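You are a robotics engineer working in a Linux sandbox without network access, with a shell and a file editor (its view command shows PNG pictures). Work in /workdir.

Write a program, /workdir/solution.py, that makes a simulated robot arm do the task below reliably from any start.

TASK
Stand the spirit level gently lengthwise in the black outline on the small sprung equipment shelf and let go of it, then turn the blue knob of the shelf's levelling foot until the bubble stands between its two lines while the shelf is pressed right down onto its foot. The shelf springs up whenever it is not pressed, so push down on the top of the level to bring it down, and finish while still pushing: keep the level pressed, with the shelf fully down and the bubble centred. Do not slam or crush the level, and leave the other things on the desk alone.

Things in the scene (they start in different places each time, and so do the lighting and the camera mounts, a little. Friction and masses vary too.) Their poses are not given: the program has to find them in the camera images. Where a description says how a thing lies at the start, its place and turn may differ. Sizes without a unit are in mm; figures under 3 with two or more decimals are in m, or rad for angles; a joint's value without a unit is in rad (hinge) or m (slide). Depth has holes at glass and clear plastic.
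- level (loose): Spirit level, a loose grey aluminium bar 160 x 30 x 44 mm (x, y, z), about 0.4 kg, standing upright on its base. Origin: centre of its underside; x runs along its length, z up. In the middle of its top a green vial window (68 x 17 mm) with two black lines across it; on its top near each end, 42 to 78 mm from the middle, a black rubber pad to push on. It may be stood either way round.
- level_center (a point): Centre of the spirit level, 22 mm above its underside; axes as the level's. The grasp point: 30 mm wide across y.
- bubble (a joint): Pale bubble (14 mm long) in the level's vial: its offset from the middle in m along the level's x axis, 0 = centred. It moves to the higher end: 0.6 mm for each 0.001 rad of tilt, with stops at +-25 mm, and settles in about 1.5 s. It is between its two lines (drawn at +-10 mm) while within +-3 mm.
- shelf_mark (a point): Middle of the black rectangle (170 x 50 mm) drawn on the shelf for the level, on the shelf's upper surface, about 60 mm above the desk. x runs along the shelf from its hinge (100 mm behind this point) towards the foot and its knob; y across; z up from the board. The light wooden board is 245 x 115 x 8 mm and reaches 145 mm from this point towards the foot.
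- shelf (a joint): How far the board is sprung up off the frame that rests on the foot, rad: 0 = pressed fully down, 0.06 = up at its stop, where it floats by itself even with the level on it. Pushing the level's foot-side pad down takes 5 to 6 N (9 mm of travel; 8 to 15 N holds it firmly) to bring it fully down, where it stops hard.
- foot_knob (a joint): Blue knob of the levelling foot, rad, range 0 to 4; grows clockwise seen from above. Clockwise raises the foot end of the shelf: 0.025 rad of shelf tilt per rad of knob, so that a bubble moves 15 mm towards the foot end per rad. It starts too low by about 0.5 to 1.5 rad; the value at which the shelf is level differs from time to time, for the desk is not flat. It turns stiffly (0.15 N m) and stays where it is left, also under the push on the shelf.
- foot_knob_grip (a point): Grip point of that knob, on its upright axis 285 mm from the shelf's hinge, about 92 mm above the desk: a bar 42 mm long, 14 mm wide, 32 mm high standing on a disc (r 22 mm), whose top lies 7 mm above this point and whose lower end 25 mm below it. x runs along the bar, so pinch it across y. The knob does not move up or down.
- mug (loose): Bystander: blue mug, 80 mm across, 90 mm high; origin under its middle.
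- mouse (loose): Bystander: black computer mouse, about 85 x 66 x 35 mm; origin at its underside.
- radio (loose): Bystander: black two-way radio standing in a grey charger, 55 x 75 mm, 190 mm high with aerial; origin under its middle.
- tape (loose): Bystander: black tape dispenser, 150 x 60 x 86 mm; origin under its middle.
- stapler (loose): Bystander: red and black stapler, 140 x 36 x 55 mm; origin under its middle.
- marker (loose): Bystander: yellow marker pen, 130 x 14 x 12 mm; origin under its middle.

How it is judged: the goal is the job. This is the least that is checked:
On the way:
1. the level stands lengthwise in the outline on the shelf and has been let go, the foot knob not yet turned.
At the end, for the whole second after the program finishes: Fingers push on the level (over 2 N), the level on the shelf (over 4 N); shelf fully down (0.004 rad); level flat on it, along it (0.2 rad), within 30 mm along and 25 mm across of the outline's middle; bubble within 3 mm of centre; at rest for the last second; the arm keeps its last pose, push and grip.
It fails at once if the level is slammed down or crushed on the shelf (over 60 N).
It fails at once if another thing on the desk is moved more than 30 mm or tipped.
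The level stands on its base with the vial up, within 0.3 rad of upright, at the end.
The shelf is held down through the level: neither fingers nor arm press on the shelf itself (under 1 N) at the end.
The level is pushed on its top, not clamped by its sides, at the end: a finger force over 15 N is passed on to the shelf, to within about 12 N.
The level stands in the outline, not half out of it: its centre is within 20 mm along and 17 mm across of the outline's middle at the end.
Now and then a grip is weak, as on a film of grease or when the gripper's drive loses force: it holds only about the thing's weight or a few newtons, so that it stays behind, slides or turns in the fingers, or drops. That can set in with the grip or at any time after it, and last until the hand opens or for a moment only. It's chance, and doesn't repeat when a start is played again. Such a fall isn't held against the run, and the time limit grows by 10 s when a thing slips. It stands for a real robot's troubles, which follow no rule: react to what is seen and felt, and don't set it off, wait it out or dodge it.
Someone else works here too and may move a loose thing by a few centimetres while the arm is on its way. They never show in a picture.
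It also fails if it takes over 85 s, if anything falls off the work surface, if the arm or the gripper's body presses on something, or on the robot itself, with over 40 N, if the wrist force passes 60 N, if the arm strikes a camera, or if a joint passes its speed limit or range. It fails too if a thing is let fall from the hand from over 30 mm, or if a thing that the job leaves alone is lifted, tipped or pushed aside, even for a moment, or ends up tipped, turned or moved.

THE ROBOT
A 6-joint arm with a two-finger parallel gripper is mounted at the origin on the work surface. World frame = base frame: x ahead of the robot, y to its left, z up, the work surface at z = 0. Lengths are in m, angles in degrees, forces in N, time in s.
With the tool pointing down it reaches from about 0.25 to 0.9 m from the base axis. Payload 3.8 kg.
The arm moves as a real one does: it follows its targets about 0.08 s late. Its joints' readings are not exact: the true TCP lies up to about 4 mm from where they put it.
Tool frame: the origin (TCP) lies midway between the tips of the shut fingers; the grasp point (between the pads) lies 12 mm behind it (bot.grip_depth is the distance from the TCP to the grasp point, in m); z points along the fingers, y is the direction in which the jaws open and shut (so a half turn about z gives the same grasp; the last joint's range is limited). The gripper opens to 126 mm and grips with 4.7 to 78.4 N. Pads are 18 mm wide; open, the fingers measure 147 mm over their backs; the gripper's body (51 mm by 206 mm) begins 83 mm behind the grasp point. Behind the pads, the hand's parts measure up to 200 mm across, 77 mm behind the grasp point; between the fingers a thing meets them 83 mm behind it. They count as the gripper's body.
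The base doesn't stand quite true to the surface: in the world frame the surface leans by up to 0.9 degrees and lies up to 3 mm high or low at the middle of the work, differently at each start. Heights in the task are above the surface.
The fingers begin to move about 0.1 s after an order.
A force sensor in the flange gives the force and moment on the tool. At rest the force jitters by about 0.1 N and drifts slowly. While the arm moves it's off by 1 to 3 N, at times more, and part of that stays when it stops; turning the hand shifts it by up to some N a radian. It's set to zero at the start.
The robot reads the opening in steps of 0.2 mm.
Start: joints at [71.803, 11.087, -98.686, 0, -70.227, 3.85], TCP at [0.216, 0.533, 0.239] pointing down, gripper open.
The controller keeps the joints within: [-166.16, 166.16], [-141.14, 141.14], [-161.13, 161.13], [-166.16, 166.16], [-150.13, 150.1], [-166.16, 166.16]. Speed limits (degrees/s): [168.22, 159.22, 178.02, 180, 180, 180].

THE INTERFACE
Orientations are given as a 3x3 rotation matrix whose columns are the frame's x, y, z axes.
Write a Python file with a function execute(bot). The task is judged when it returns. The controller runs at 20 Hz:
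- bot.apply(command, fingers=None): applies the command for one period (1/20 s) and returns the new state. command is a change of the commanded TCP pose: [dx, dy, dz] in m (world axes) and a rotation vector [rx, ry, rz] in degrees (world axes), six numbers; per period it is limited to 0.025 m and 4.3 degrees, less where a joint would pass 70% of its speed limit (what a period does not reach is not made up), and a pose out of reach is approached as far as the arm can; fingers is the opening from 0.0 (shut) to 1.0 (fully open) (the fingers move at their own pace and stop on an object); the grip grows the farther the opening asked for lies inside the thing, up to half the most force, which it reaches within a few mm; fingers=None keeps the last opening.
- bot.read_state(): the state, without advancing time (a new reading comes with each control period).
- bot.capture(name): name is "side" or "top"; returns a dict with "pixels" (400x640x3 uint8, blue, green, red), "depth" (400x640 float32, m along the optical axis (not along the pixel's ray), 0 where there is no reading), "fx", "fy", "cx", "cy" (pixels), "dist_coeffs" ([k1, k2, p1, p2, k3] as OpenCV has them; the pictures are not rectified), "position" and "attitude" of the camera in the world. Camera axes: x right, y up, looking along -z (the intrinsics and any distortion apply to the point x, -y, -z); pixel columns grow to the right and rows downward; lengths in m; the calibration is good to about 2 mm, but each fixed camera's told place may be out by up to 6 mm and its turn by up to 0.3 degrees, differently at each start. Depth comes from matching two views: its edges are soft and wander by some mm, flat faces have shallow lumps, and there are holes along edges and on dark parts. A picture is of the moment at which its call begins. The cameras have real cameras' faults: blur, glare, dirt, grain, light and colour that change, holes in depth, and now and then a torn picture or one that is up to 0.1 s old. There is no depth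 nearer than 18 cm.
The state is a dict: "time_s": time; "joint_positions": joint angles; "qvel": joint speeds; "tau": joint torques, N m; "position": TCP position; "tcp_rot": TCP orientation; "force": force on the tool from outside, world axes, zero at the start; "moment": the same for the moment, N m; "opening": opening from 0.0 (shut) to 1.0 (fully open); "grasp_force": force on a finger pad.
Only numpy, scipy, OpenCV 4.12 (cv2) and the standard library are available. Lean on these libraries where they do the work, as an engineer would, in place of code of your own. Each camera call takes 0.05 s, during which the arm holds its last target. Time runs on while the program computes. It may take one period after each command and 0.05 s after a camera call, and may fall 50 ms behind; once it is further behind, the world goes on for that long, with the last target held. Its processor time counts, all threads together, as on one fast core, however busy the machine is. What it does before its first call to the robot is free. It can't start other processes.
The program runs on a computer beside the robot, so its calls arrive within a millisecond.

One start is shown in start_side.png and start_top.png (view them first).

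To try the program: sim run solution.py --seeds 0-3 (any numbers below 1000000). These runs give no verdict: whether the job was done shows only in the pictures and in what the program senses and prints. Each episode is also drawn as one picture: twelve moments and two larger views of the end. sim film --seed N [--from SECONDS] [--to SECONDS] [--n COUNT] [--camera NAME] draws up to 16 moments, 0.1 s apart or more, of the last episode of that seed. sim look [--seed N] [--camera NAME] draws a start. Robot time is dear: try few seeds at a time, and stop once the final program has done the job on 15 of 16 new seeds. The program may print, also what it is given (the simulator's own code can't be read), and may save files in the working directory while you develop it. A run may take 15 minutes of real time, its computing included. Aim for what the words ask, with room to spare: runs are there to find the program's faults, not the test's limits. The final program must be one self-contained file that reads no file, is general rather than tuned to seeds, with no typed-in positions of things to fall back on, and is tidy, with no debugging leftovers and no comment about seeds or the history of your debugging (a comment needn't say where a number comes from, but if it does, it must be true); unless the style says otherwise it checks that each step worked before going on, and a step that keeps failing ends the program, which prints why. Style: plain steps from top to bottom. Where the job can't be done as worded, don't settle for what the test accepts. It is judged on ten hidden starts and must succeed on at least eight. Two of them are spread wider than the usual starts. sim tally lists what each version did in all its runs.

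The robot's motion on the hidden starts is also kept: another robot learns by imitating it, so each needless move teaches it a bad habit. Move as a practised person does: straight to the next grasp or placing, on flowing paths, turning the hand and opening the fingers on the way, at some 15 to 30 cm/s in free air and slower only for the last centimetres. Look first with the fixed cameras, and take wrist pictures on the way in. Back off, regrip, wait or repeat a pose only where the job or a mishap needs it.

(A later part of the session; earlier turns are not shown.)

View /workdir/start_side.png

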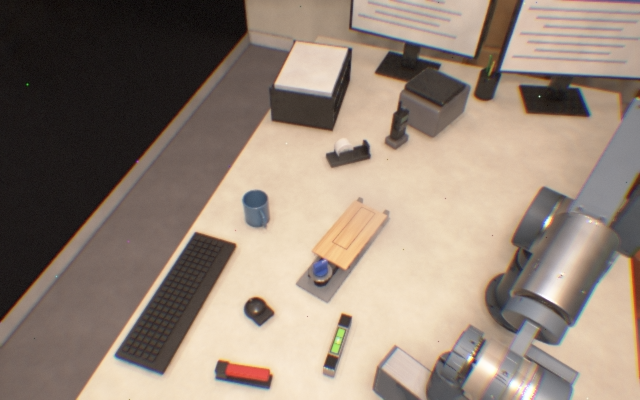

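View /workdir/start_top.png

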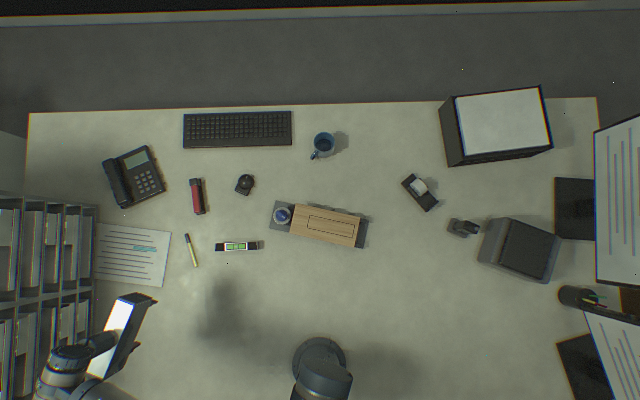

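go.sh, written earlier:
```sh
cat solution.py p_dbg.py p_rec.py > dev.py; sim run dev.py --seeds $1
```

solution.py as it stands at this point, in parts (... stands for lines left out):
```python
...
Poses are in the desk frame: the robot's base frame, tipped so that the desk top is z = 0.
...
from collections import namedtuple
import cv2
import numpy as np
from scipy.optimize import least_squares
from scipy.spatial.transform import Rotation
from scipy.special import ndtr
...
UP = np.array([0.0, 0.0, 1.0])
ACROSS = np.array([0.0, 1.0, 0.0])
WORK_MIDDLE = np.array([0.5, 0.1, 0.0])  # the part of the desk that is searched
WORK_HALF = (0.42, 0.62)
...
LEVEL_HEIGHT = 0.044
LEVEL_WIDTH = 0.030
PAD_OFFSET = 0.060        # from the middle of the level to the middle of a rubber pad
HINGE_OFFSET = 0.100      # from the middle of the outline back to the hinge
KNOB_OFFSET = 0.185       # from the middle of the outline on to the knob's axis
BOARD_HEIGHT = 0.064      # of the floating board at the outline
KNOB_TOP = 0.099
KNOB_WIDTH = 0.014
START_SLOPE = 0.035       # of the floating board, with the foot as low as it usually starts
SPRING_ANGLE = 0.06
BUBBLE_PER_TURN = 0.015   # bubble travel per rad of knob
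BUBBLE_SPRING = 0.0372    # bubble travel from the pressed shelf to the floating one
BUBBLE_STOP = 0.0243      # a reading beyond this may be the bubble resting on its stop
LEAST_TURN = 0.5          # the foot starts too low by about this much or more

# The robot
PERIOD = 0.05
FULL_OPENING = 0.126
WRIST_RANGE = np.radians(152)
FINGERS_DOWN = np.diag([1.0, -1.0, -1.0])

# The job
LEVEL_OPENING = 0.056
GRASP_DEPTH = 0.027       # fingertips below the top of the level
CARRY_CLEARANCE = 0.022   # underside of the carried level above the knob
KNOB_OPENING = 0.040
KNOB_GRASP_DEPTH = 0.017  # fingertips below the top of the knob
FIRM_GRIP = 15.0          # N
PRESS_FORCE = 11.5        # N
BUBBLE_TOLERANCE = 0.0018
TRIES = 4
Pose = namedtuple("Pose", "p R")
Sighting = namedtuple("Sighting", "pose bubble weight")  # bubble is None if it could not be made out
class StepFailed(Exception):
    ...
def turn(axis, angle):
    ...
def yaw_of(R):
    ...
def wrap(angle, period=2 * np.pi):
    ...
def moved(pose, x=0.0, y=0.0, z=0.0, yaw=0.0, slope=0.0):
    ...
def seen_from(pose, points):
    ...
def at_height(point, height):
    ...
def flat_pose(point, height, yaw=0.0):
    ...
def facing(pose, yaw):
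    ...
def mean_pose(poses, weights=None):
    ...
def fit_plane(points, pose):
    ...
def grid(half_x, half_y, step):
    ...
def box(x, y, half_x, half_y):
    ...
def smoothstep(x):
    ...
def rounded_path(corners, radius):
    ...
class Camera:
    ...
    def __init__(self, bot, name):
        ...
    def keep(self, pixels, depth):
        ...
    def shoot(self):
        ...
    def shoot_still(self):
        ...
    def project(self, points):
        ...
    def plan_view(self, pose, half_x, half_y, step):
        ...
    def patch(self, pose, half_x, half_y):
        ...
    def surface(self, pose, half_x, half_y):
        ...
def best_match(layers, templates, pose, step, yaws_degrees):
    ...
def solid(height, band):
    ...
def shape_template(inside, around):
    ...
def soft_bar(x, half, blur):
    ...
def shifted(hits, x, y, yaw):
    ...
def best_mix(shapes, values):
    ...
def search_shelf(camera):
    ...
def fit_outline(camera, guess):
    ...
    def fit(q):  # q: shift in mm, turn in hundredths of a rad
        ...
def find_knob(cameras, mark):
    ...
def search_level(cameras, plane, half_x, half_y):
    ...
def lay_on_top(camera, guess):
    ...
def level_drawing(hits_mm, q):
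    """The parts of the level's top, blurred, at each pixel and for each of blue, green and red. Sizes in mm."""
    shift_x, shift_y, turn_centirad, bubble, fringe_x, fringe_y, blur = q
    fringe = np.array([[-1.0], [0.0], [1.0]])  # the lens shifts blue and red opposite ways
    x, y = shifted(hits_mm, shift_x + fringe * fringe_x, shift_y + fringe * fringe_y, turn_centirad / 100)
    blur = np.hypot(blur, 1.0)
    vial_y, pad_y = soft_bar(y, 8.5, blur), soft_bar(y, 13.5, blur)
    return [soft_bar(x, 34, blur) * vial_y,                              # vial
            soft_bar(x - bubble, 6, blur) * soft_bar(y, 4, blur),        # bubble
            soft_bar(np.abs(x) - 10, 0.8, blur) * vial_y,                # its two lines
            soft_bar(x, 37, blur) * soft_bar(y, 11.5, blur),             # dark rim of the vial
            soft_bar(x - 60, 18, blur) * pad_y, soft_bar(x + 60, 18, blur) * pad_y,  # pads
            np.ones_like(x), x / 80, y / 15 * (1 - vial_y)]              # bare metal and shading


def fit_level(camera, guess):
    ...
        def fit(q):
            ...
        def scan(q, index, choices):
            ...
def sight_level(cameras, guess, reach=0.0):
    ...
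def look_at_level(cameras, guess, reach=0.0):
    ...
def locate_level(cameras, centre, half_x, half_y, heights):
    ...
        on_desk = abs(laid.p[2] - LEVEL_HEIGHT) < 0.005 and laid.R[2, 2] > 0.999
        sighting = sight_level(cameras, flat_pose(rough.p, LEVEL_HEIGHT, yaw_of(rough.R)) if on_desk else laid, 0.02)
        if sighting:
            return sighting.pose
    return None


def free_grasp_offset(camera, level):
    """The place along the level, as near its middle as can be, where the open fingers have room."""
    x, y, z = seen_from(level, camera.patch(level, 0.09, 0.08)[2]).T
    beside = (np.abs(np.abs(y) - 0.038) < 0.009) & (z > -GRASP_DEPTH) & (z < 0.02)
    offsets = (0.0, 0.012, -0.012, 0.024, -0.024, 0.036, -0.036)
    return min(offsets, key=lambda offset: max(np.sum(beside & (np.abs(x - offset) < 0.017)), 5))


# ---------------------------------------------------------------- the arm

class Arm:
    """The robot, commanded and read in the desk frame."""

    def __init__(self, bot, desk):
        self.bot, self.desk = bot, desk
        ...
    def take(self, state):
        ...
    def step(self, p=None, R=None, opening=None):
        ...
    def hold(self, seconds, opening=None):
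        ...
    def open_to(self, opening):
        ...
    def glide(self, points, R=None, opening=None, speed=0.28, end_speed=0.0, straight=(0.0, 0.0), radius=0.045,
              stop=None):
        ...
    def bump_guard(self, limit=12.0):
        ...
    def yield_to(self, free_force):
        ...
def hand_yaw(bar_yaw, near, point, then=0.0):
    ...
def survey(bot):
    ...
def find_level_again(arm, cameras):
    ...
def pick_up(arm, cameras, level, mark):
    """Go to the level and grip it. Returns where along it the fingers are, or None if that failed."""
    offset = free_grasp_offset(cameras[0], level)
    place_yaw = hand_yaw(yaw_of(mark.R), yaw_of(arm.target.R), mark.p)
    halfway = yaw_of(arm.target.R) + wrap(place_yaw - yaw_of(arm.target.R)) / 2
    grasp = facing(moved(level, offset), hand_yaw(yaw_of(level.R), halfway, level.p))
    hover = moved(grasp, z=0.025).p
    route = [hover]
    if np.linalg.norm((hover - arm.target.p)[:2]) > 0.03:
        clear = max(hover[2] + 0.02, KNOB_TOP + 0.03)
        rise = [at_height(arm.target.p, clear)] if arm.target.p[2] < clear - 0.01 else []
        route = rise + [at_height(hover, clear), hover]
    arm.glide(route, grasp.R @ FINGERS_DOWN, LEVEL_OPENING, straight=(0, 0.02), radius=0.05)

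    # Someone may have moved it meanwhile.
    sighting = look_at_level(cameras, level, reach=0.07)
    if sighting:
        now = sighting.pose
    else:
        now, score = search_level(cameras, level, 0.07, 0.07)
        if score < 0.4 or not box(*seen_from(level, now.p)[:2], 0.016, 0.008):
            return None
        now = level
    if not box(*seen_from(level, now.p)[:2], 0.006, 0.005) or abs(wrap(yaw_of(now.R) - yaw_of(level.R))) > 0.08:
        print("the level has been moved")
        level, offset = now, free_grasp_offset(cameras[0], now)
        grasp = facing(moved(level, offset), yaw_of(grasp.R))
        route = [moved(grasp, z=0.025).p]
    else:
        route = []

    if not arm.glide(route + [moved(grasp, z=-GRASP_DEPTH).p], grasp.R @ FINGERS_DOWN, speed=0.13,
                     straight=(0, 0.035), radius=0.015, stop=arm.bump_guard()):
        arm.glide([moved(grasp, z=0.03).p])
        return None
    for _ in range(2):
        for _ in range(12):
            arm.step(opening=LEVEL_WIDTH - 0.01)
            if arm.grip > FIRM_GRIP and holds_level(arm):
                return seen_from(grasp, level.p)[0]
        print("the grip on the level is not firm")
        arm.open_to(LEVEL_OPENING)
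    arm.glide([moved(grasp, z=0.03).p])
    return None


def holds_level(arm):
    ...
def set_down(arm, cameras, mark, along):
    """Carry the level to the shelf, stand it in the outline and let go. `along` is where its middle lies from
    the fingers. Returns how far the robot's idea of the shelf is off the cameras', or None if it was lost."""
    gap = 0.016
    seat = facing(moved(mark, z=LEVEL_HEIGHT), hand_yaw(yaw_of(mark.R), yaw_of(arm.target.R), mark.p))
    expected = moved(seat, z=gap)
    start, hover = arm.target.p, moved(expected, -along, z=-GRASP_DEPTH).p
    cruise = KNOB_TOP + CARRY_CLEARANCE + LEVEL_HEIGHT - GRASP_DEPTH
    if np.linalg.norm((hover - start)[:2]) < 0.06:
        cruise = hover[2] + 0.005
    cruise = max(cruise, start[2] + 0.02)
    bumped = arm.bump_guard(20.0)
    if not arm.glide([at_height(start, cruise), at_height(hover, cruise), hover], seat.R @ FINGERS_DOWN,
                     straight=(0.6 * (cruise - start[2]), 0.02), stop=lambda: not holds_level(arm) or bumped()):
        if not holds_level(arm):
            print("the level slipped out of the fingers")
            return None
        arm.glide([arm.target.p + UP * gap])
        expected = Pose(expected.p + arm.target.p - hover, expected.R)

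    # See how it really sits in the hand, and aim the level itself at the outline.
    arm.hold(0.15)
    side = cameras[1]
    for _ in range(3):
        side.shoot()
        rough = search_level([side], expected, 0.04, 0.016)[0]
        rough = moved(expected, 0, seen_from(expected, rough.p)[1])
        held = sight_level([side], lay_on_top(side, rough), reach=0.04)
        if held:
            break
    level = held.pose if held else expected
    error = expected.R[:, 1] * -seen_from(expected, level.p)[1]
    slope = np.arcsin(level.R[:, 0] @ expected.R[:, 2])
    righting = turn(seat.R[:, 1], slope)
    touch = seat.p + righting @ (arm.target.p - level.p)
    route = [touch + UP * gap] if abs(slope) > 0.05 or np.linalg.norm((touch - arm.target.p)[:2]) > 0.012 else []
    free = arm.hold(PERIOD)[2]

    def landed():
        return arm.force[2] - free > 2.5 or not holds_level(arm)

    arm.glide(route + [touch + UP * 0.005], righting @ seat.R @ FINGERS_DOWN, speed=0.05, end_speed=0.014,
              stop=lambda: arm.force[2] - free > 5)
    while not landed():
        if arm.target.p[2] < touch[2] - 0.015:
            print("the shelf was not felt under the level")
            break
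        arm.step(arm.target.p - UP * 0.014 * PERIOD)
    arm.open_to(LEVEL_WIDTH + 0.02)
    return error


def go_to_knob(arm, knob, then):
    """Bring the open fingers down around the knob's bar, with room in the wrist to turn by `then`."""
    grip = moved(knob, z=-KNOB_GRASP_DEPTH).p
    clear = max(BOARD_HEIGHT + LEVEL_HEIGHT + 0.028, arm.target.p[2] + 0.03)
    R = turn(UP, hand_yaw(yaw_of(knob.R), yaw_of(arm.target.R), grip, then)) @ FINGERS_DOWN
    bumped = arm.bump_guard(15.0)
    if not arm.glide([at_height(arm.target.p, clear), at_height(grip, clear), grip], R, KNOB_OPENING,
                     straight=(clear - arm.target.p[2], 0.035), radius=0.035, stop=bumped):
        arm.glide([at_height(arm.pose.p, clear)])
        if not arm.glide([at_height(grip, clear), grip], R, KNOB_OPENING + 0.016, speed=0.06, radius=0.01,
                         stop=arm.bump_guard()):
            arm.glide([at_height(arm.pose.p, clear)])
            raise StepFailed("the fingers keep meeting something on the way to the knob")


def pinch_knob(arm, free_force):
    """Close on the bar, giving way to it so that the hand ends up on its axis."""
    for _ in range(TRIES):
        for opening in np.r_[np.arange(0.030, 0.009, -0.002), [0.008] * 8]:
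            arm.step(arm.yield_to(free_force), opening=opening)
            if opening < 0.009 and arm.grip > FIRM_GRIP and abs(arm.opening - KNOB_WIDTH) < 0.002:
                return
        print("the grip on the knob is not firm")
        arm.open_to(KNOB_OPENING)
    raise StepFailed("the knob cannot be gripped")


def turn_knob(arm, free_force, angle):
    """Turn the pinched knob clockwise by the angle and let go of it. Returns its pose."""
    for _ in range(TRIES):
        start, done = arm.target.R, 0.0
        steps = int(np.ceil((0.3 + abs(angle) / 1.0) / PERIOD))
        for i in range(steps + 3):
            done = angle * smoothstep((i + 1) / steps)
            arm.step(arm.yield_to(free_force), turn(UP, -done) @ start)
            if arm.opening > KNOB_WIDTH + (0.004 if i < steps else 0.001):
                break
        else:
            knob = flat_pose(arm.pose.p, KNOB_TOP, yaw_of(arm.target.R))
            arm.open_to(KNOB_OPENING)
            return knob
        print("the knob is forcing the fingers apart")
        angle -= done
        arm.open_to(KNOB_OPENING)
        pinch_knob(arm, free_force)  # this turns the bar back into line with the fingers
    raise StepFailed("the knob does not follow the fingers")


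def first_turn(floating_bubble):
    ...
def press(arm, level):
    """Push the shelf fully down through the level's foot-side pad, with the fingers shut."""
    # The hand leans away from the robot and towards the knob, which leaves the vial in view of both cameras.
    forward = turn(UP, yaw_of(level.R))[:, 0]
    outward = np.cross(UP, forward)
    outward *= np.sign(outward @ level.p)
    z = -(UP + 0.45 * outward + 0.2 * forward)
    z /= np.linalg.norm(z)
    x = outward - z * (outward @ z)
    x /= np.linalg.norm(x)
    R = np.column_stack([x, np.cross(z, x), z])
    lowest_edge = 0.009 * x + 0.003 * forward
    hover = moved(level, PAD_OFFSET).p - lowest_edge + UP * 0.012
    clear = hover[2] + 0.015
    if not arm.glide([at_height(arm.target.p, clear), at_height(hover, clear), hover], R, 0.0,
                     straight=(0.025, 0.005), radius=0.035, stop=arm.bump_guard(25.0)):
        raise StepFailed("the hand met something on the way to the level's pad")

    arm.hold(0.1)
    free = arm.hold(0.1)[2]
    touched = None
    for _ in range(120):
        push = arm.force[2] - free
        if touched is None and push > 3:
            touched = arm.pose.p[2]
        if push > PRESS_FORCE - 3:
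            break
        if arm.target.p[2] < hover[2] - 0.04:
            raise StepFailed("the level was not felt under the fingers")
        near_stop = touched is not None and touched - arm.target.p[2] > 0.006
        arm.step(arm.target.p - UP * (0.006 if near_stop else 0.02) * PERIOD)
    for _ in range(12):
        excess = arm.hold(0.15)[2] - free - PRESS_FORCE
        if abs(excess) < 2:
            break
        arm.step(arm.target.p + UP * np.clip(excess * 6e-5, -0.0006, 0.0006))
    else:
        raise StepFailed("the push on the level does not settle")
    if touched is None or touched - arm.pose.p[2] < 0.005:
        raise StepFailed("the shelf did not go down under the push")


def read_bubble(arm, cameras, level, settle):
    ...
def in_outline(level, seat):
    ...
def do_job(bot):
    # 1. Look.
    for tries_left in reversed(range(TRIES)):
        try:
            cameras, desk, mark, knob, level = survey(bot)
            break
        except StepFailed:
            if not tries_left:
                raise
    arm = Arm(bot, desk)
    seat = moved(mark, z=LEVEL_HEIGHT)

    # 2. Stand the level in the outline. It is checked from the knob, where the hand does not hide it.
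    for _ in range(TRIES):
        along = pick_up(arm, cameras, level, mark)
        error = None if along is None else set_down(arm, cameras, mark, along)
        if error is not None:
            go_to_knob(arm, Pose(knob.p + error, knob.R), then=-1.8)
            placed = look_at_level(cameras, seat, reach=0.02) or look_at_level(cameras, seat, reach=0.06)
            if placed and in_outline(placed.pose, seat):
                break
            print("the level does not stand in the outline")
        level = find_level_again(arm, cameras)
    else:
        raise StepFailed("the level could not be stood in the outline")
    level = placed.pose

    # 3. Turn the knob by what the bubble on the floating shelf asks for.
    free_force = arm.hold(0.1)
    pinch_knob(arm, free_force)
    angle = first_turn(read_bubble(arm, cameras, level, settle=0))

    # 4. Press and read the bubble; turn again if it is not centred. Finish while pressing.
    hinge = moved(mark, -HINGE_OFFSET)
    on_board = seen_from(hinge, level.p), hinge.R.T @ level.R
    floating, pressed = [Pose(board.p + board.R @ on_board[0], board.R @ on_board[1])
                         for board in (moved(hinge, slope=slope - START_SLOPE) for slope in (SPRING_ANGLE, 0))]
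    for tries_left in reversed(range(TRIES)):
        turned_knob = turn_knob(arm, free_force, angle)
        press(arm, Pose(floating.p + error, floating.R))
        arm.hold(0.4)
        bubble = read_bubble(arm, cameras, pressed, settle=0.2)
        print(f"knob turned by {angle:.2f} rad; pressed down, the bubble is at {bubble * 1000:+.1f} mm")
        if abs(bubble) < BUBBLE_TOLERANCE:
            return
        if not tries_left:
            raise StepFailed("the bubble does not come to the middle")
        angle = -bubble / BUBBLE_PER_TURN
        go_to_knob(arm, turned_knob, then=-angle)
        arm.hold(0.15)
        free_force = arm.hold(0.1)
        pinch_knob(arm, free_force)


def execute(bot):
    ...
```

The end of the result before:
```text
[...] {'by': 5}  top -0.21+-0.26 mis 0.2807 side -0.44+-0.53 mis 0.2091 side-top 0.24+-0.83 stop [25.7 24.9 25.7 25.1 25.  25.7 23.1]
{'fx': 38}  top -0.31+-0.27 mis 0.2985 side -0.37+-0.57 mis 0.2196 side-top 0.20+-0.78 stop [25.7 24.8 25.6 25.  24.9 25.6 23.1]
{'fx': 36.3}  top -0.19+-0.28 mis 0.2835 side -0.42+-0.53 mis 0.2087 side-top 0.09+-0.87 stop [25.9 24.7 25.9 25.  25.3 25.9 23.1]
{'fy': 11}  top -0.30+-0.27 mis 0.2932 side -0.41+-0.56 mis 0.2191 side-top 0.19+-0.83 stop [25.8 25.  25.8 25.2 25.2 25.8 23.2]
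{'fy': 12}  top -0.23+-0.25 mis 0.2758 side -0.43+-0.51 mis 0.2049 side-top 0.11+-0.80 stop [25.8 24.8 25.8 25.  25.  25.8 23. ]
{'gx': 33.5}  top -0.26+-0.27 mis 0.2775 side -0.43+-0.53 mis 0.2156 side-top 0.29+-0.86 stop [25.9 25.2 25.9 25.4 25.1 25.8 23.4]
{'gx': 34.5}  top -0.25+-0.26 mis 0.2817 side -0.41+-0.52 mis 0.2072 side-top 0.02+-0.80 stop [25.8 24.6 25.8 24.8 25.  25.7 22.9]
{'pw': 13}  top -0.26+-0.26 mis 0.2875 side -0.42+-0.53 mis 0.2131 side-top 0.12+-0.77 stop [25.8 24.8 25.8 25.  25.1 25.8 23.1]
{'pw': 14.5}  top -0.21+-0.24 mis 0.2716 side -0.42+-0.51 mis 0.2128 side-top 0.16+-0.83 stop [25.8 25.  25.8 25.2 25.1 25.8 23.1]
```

```bash
cd /workdir; cat > ed.py <<'E'
s=open('solution.py').read()
def R(a,b):
    global s
    assert s.count(a)==1,(s.count(a),a)
    s=s.replace(a,b)
def between(a,b,new):
    global s
    i=s.index(a);j=s.index(b,i);s=s[:i]+new+s[j:]
def save(): open('solution.py','w').write(s)
E
cat > e1.py <<'E'
from ed import *
R("BUBBLE_SPRING = 0.0372    # bubble travel from the pressed shelf to the floating one","BUBBLE_SPRING = 0.038     # bubble travel from the firmly pressed shelf to the floating one")
R("soft_bar(y, 13.5, blur)","soft_bar(y, 14.5, blur)")
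R("soft_bar(x - bubble, 6, blur) * soft_bar(y, 4, blur),        # bubble","soft_bar(x - bubble, 6.5, blur) * soft_bar(y, 3.5, blur),    # bubble")
R("soft_bar(y, 11.5, blur),             #","soft_bar(y, 12, blur),               #")
R("FULL_OPENING = 0.126\n","FULL_OPENING = 0.126\nBODY_THICKNESS = 0.051\n")
between("def free_grasp_offset","# ---------------------------------------------------------------- the arm",'''def neighbours(camera, level):
    """Depth points of the things around the level that fingers beside it could meet."""
    points = camera.patch(level, 0.14, 0.14)[2]
    x, y, z = seen_from(level, points).T
    return points[(z > -GRASP_DEPTH) & (z < 0.02) & ~box(x, y, 0.095, 0.029)]


def free_grasp_offset(obstacles, level):
    """The place along the level, as near its middle as can be, where the open fingers have room."""
    x, y, _ = seen_from(level, obstacles).T
    offsets = (0.0, 0.012, -0.012, 0.024, -0.024, 0.036, -0.036)
    return min(offsets, key=lambda offset: max(box(x - offset, y, 0.017, 0.047).sum(), 5))


def body_shift(camera, hand):
    """How far along the hand's x (z up) the camera sees the gripper's body from where the joints put it."""
    face = np.sign(seen_from(hand, camera.pose.p)[0]) * BODY_THICKNESS / 2
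    x, y, z = seen_from(hand, camera.patch(moved(hand, z=0.14), 0.09, 0.14)[2]).T
    on_face = box(x - face, y, 0.018, 0.09) & (np.abs(z - 0.145) < 0.03)
    return np.median(x[on_face]) - face if on_face.sum() > 200 else 0.0


''')
R("    offset = free_grasp_offset(cameras[0], level)\n","    obstacles = neighbours(cameras[0], level)\n    offset = free_grasp_offset(obstacles, level)\n")
R("free_grasp_offset(cameras[0], now)","free_grasp_offset(obstacles, now)")
R('''    error = expected.R[:, 1] * -seen_from(expected, level.p)[1]
''','''    hand = Pose(arm.pose.p, seat.R)
    error = -hand.R @ [body_shift(side, hand), seen_from(hand, level.p)[1], 0]
''')
R("righting @ (arm.target.p - level.p)","righting @ (hand.p - level.p)")
between("def pinch_knob","def turn_knob",'''def pinch_knob(arm, free_force):
    """Close on the bar. While only one finger bears on it, the fingers wait and the hand gives way."""
    for _ in range(TRIES):
        opening = KNOB_WIDTH + 0.012
        for _ in range(80):
            if arm.opening < KNOB_WIDTH + 0.0008:
                break
            one_sided = abs((arm.force - free_force) @ arm.target.R[:, 1]) > 4
            opening = max(opening, arm.opening - 0.0004) if one_sided else max(opening - 0.0008, 0)
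            arm.step(arm.yield_to(free_force), opening=opening)
        for _ in range(8):
            arm.step(arm.yield_to(free_force), opening=KNOB_WIDTH - 0.006)
            if arm.grip > FIRM_GRIP and abs(arm.opening - KNOB_WIDTH) < 0.001:
                return
        print("the grip on the knob is not firm")
        arm.open_to(KNOB_OPENING)
    raise StepFailed("the knob cannot be gripped")


''')
R("touched - arm.target.p[2] > 0.006","touched - arm.target.p[2] > 0.008")
R("(0.006 if near_stop else 0.02)","(0.006 if near_stop else 0.022)")
R('''        angle = -bubble / BUBBLE_PER_TURN
''','''        angle = -bubble / BUBBLE_PER_TURN
        arm.glide([arm.target.p + UP * 0.016], speed=0.03)  # let the shelf rise without dragging the level
''')
R("arm.target.p[2] + 0.03)\n    R = turn","arm.target.p[2] + 0.015)\n    R = turn")
save()
E
python3 e1.py; sh go.sh 3-8
```

```text
seed 3: ran (17.44 s, 0.49 s of it while the program computed)
  peaks (forces smoothed over 0.04 s; joint_speed as a share of its limit): {'wrist_N': 24.75, 'joint_speed': 0.61}; upsets: ['level was moved 25 mm at 1.3 s']
  printed:
    0.6 sight_level S([468.2 324.5  44. ] y85.5 s0.0 b=0.1 w=16.0) t:0.1/16 s:0.1/16
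    0.6 survey [500.  100.   -1.4] y-0.0 s0.9 | [511.7 -78.   62.7] y92.7 s2.0 | [503.  106.6  99. ] y61.1 s0.0 | [468.2 324.5  44. ] y85.5 s0.0 
    2.7 sight_level S([456.1 346.7  44. ] y85.6 s0.0 b=0.0 w=16.0) t:- s:0.0/16
    the level has been moved
    3.8 pick_up 0.0 
    6.5 sight_level S([510.2 -79.7 127.1] y91.8 s2.0 b=23.1 w=9.6) s:23.1/10 rel [ 0.7  1.4 20.4]
    7.6 set_down [0.8 3.5 0.1] 
    9.2 sight_level S([512.9 -82.9 106.6] y93.0 s2.0 b=19.4 w=16.0) t:19.4/16 s:- rel [-3.4 -1.1 -0. ]
    10.2 pinch_knob None tcp [504.2 111.2  83.7] y61.1 s0.2 tgt [503.1 110.8  82.5] y61.1 s-0.0
    10.3 sight_level S([512.8 -83.  106.6] y93.0 s2.0 b=19.4 w=16.0) t:19.4/16 s:- rel [-3.4 -1.  -0. ]
    12.3 turn_knob [503.6 111.4  99. ] y-9.7 s0.0 tcp [502.2 111.9  84.8] y-10.0 s-0.0 tgt [502.2 114.1  86.9] y-9.7 s-0.0
    15.3 press None tcp [502.8 -22.7 106.8] y-2.0 s-22.6 tgt [502.5 -23.5 105.1] y-2.0 s-22.7
    15.8 sight_level S([513.2 -84.1 103.2] y92.8 s-0.0 b=0.9 w=16.0) t:1.5/16 s:0.4/16 rel [-4.7 -1.4 -3.3]
    16.1 sight_level S([513.2 -84.1 103.2] y92.8 s-0.0 b=0.5 w=16.0) t:0.6/16 s:0.4/16 rel [-4.7 -1.3 -3.3]
    knob turned by 1.24 rad; pressed down, the bubble is at +0.7 mm
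    done: the shelf is held down and the bubble is centred
    /workdir/data/run_217441194.pkl
seed 4: ran (17.8 s, 0.9 s of it while the program computed)
  peaks (forces smoothed over 0.04 s; joint_speed as a share of its limit): {'wrist_N': 21.12, 'joint_speed': 0.61}
  printed:
    0.5 sight_level S([543.3 205.2  44. ] y-53.9 s-0.0 b=0.7 w=16.0) t:0.2/16 s:1.2/16
    0.6 survey [500.  100.   -0.8] y-0.0 s-0.6 | [ 555.4 -187.6   63. ] y77.9 s2.0 | [594.   -6.8  99. ] y42.0 s0.0 | [543.3 205.2  44. ] y-53.9 s-0.0 
    3.1 sight_level S([541.5 206.4  44. ] y-53.6 s-0.0 b=None w=10.6) t:- s:None/11
    4.0 pick_up 0.0 
    6.6 sight_level None s:-
    6.8 sight_level None s:-
    7.0 sight_level S([ 554.  -183.   122.2] y77.3 s2.0 b=None w=5.0) s:None/5 rel [ 6.3  2.4 15. ]
    8.1 set_down [2.2 0.1 0. ] 
    9.8 sight_level S([ 551.5 -198.1  106.7] y78.6 s2.0 b=23.0 w=16.0) t:23.6/16 s:22.4/16 rel [-9.5  1.6  0. ]
    10.8 pinch_knob None tcp [596.2  -6.8  82.5] y41.9 s0.0 tgt [595.9  -6.5  82.1] y42.0 s-0.0
    10.9 sight_level S([ 551.4 -197.9  106.7] y78.5 s2.0 b=22.8 w=16.0) t:23.6/15 s:22.1/16 rel [-9.4  1.8  0. ]
    12.7 turn_knob [595.8  -4.9  99. ] y-16.0 s0.0 tcp [598.8  -4.   84.9] y-16.0 s0.2 tgt [598.3  -3.6  84.6] y-16.0 s-0.0
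    15.3 press None tcp [ 556.9 -141.2  115.1] y-16.3 s-22.7 tgt [ 556.8 -141.   113.7] y-16.4 s-22.7
    15.8 sight_level S([ 550.7 -200.5  103.5] y78.5 s0.0 b=1.2 w=16.0) t:3.2/15 s:-0.6/16 rel [-12.1   2.   -3. ]
    16.1 sight_level S([ 550.7 -200.6  103.5] y78.7 s0.0 b=0.6 w=16.0) t:2.0/16 s:-0.8/16 rel [-12.3   1.9  -3. ]
    16.4 sight_level S([ 550.6 -200.5  103.5] y78.4 s0.0 b=0.6 w=16.0) t:1.9/10 s:-0.3/16 rel [-12.1   2.   -3.1]
    knob turned by 1.01 rad; pressed down, the bubble is at +0.6 mm
    done: the shelf is held down and the bubble is centred
    /workdir/data/run_217444349.pkl
seed 5: ran (17.79 s, 0.74 s of it while the program computed)
  peaks (forces smoothed over 0.04 s; joint_speed as a share of its limit): {'wrist_N': 10.28, 'joint_speed': 0.41}
  printed:
    0.6 sight_level S([497.  216.7  44. ] y63.8 s0.0 b=-0.2 w=16.0) t:0.2/16 s:-0.7/16
    0.7 survey [500.  100.    0.4] y-0.0 s0.2 | [654.  -76.8  62.1] y83.9 s2.0 | [673.7 107.1  99. ] y66.2 s0.0 | [497.  216.7  44. ] y63.8 s0.0 
    3.1 sight_level S([496.1 217.5  44. ] y64.4 s0.0 b=-0.7 w=7.7) t:None/0 s:-0.7/8
    4.0 pick_up 0.0 
    6.4 sight_level S([652.5 -73.6 119.9] y85.6 s2.0 b=24.7 w=7.7) s:24.7/8 rel [ 5.   1.8 13.7]
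    7.4 set_down [2.2 0.7 0. ] 
    9.1 sight_level S([654.5 -79.  106. ] y84.1 s2.0 b=22.4 w=16.0) t:22.8/16 s:22.0/16 rel [-0.7 -0.7  0. ]
    10.1 pinch_knob None tcp [675.5 108.2  82. ] y66.2 s0.1 tgt [675.7 107.8  82.2] y66.2 s-0.0
    10.2 sight_level S([654.5 -78.9 106. ] y84.1 s2.0 b=22.1 w=16.0) t:22.8/16 s:21.5/16 rel [-0.5 -0.7 -0. ]
    12.0 turn_knob [675.7 107.9  99. ] y5.6 s0.0 tcp [676.5 108.   82.1] y5.7 s0.2 tgt [676.2 105.9  80.4] y5.6 s-0.0
    14.9 press None tcp [654.6 -21.4 110.2] y-10.8 s-22.6 tgt [654.3 -21.4 108.3] y-10.8 s-22.7
    15.4 sight_level S([654.4 -80.7 102.6] y84.0 s0.0 b=2.3 w=16.0) t:3.2/16 s:1.3/16 rel [-2.4 -0.8 -3.4]
    15.7 sight_level S([654.4 -80.8 102.6] y84.2 s0.0 b=1.5 w=16.0) t:2.3/16 s:0.7/16 rel [-2.5 -0.8 -3.4]
    16.1 sight_level S([654.5 -80.1 102.6] y84.0 s0.0 b=0.7 w=16.0) t:2.2/16 s:-0.8/16 rel [-1.8 -0.8 -3.4]
    16.5 sight_level S([654.5 -80.  102.6] y83.9 s-0.0 b=0.9 w=16.0) t:2.4/16 s:-0.6/16 rel [-1.8 -0.8 -3.4]
    knob turned by 1.06 rad; pressed down, the bubble is at +0.8 mm
    done: the shelf is held down and the bubble is centred
    /workdir/data/run_217444619.pkl
seed 6: ran (18.45 s, 0.75 s of it while the program computed)
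  peaks (forces smoothed over 0.04 s; joint_speed as a share of its limit): {'wrist_N': 22.19, 'joint_speed': 0.58}
  printed:
    0.5 sight_level S([415.1 393.1  44. ] y-64.6 s-0.0 b=0.3 w=16.0) t:0.1/11 s:0.4/16
    0.6 survey [500.  100.    1.9] y0.0 s-0.4 | [ 628.4 -139.7   62.7] y86.6 s2.0 | [639.3  44.9  99. ] y54.0 s0.0 | [415.1 393.1  44. ] y-64.6 s-0.0 
    2.4 sight_level S([416.5 392.2  44. ] y-64.7 s-0.0 b=0.0 w=4.4) t:- s:0.0/4
    3.3 pick_up 0.0 
    6.6 sight_level S([ 626.6 -139.2  125.1] y85.1 s2.0 b=23.7 w=9.5) s:23.7/10 rel [ 2.5  1.9 18.3]
    7.8 set_down [2.  1.1 0. ] 
    9.5 sight_level S([ 628.9 -140.8  106.7] y86.7 s2.0 b=17.9 w=16.0) t:19.1/13 s:16.9/16 rel [ 0.4 -0.5 -0. ]
    10.5 pinch_knob None tcp [641.8  46.5  81.7] y54.1 s0.0 tgt [641.7  45.9  81.8] y54.0 s-0.0
    10.6 sight_level S([ 628.9 -141.   106.7] y86.9 s2.0 b=18.3 w=16.0) t:19.2/16 s:17.5/16 rel [ 0.2 -0.5 -0. ]
    12.7 turn_knob [642.6  44.   99. ] y-21.2 s0.0 tcp [641.8  41.7  80.8] y-20.8 s0.3 tgt [639.9  37.1  78.6] y-21.2 s-0.0
    15.6 press None tcp [626.2 -82.2 111.4] y-8.2 s-22.6 tgt [625.9 -82.9 109.6] y-8.2 s-22.7
    16.1 sight_level S([ 629.2 -141.8  103.2] y86.5 s-0.0 b=1.0 w=16.0) t:2.8/13 s:-0.5/16 rel [-0.6 -0.8 -3.5]
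    16.4 sight_level S([ 629.2 -141.8  103.2] y86.2 s-0.0 b=0.2 w=16.0) t:2.0/11 s:-1.0/16 rel [-0.6 -0.9 -3.5]
    16.7 sight_level S([ 629.2 -142.2  103.2] y85.8 s-0.0 b=0.8 w=16.0) t:1.7/12 s:0.1/16 rel [-1.1 -0.9 -3.4]
    17.1 sight_level S([ 629.2 -142.   103.2] y86.2 s-0.0 b=0.7 w=16.0) t:2.0/12 s:-0.3/16 rel [-0.9 -0.9 -3.4]
    knob turned by 1.31 rad; pressed down, the bubble is at +0.7 mm
    done: the shelf is held down and the bubble is centred
    /workdir/data/run_217444372.pkl
seed 7: ran (18.51 s, 0.71 s of it while the program computed)
  peaks (forces smoothed over 0.04 s; joint_speed as a share of its limit): {'wrist_N': 18.65, 'joint_speed': 0.52}
  printed:
    0.6 sight_level S([453.3 410.9  44. ] y-93.7 s-0.0 b=0.4 w=16.0) t:0.2/16 s:0.7/16
    0.7 survey [500.  100.    0.4] y-0.0 s0.6 | [ 627.  -167.9   64.1] y82.2 s2.0 | [652.2  15.3  99. ] y54.0 s0.0 | [453.3 410.9  44. ] y-93.7 s-0.0 
    2.5 sight_level S([453.1 411.8  44. ] y-94.1 s-0.0 b=0.6 w=11.6) t:0.6/3 s:None/12
    3.4 pick_up 0.0 
    6.8 sight_level S([ 626.8 -164.3  128.5] y80.9 s2.0 b=22.0 w=6.7) s:22.0/7 rel [ 5.8  0.7 20.2]
    8.0 set_down [ 0.8 -0.4 -0. ] 
    9.7 sight_level S([ 628.3 -171.4  108. ] y82.1 s2.0 b=22.6 w=16.0) t:23.1/16 s:22.1/16 rel [-1.8 -1.7  0. ]
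    11.2 pinch_knob None tcp [652.3  16.5  82.8] y54.0 s0.2 tgt [651.1  15.6  81.3] y54.0 s0.0
    11.3 sight_level S([ 628.1 -171.7  108. ] y82.1 s2.0 b=22.8 w=16.0) t:23.0/16 s:22.5/11 rel [-2.1 -1.6  0. ]
    13.0 turn_knob [652.6  16.   99. ] y-4.1 s0.0 tcp [653.6  14.6  81.7] y-3.9 s0.3 tgt [653.   11.2  78.6] y-4.1 s0.0
    16.0 press None tcp [ 629.1 -114.   110.7] y-12.8 s-22.6 tgt [ 628.7 -114.9  108.8] y-12.8 s-22.7
    16.5 sight_level S([ 628.2 -171.6  104.6] y82.6 s-0.0 b=0.0 w=16.0) t:0.8/16 s:-0.7/16 rel [-2.1 -1.7 -3.4]
    16.8 sight_level S([ 628.2 -171.5  104.6] y82.6 s-0.0 b=-0.5 w=16.0) t:-0.1/16 s:-1.0/16 rel [-2.  -1.7 -3.4]
    17.2 sight_level S([ 628.2 -171.3  104.6] y82.4 s-0.0 b=-0.7 w=16.0) t:-0.0/16 s:-1.3/16 rel [-1.8 -1.7 -3.4]
    knob turned by 1.01 rad; pressed down, the bubble is at -0.6 mm
    done: the shelf is held down and the bubble is centred
    /workdir/data/run_217455305.pkl
seed 8: ran (21.32 s, 1.07 s of it while the program computed)
  peaks (forces smoothed over 0.04 s; joint_speed as a share of its limit): {'wrist_N': 16.74, 'joint_speed': 0.56}; upsets: ['level was moved 16 mm at 1.9 s']
  printed:
    0.6 sight_level S([558.1 389.6  44. ] y37.5 s0.0 b=-0.8 w=16.0) t:-0.5/16 s:-1.2/16
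    0.6 survey [500. 100.  -1.] y-0.0 s-0.4 | [516.9 -69.9  63.3] y98.4 s2.0 | [489.9 113.   99. ] y79.0 s0.0 | [558.1 389.6  44. ] y37.5 s0.0 
    2.8 sight_level S([567.7 404.4  44. ] y37.8 s0.0 b=-1.0 w=3.2) t:- s:-1.0/3
    the level has been moved
    3.8 pick_up 0.0 
    the level slipped out of the fingers
    4.3 set_down None 
    4.9 sight_level S([569.7 398.   46.4] y36.6 s5.7 b=None w=1.5) t:None/2 s:-
    4.9 find_level_again [569.7 398.   46.4] y36.6 s5.7 
    5.5 sight_level S([569.4 403.2  46.7] y40.3 s5.7 b=None w=2.2) t:- s:None/2
    6.4 pick_up 0.0 
    9.4 sight_level None s:-
    9.6 sight_level None s:-
    9.7 sight_level S([511.1 -77.2 123.7] y97.8 s-4.7 b=-15.6 w=10.5) s:-15.6/11 rel [-4.2  6.7 16.6]
    11.0 set_down [4.4 8.  0.3] 
    12.7 sight_level S([518.6 -68.2 107.4] y98.5 s2.0 b=18.7 w=16.0) t:18.7/16 s:- rel [ 3. -2.  0.]
    13.8 pinch_knob None tcp [492.8 121.9  82. ] y79.1 s0.0 tgt [492.5 121.4  82.8] y79.0 s-0.0
    13.8 sight_level S([518.8 -68.2 107.4] y98.9 s2.0 b=18.5 w=16.0) t:18.5/16 s:- rel [ 3.  -2.2  0. ]
    15.9 turn_knob [491.6 123.5  99. ] y4.5 s0.0 tcp [491.3 123.8  82. ] y4.5 s-0.0 tgt [493.1 124.1  81.6] y4.5 s-0.0
    18.9 press None tcp [506.9  -5.2 110.7] y3.6 s-22.6 tgt [506.5  -5.7 108.9] y3.6 s-22.7
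    19.4 sight_level S([519.  -69.9 103.8] y98.4 s-0.0 b=0.9 w=16.0) t:1.7/16 s:-0.1/13 rel [ 1.1 -2.2 -3.5]
    19.6 sight_level S([519.1 -69.8 103.8] y98.3 s-0.0 b=-0.0 w=16.0) t:0.8/16 s:-0.8/16 rel [ 1.2 -2.2 -3.5]
    20.0 sight_level S([519.2 -69.9 103.8] y98.3 s-0.0 b=0.2 w=16.0) t:0.8/14 s:-0.2/16 rel [ 1.1 -2.3 -3.5]
    knob turned by 1.30 rad; pressed down, the bubble is at +0.1 mm
    done: the shelf is held down and the bubble is centred
    /workdir/data/run_217465353.pkl
seed 3 drawn, picture: /workdir/pics/film_20_3.png
seed 4 drawn, picture: /workdir/pics/film_20_4.png
seed 5 drawn, picture: /workdir/pics/film_20_5.png
seed 6 drawn, picture: /workdir/pics/film_20_6.png
seed 7 drawn, picture: /workdir/pics/film_20_7.png
seed 8 drawn, picture: /workdir/pics/film_20_8.png
6 run
```

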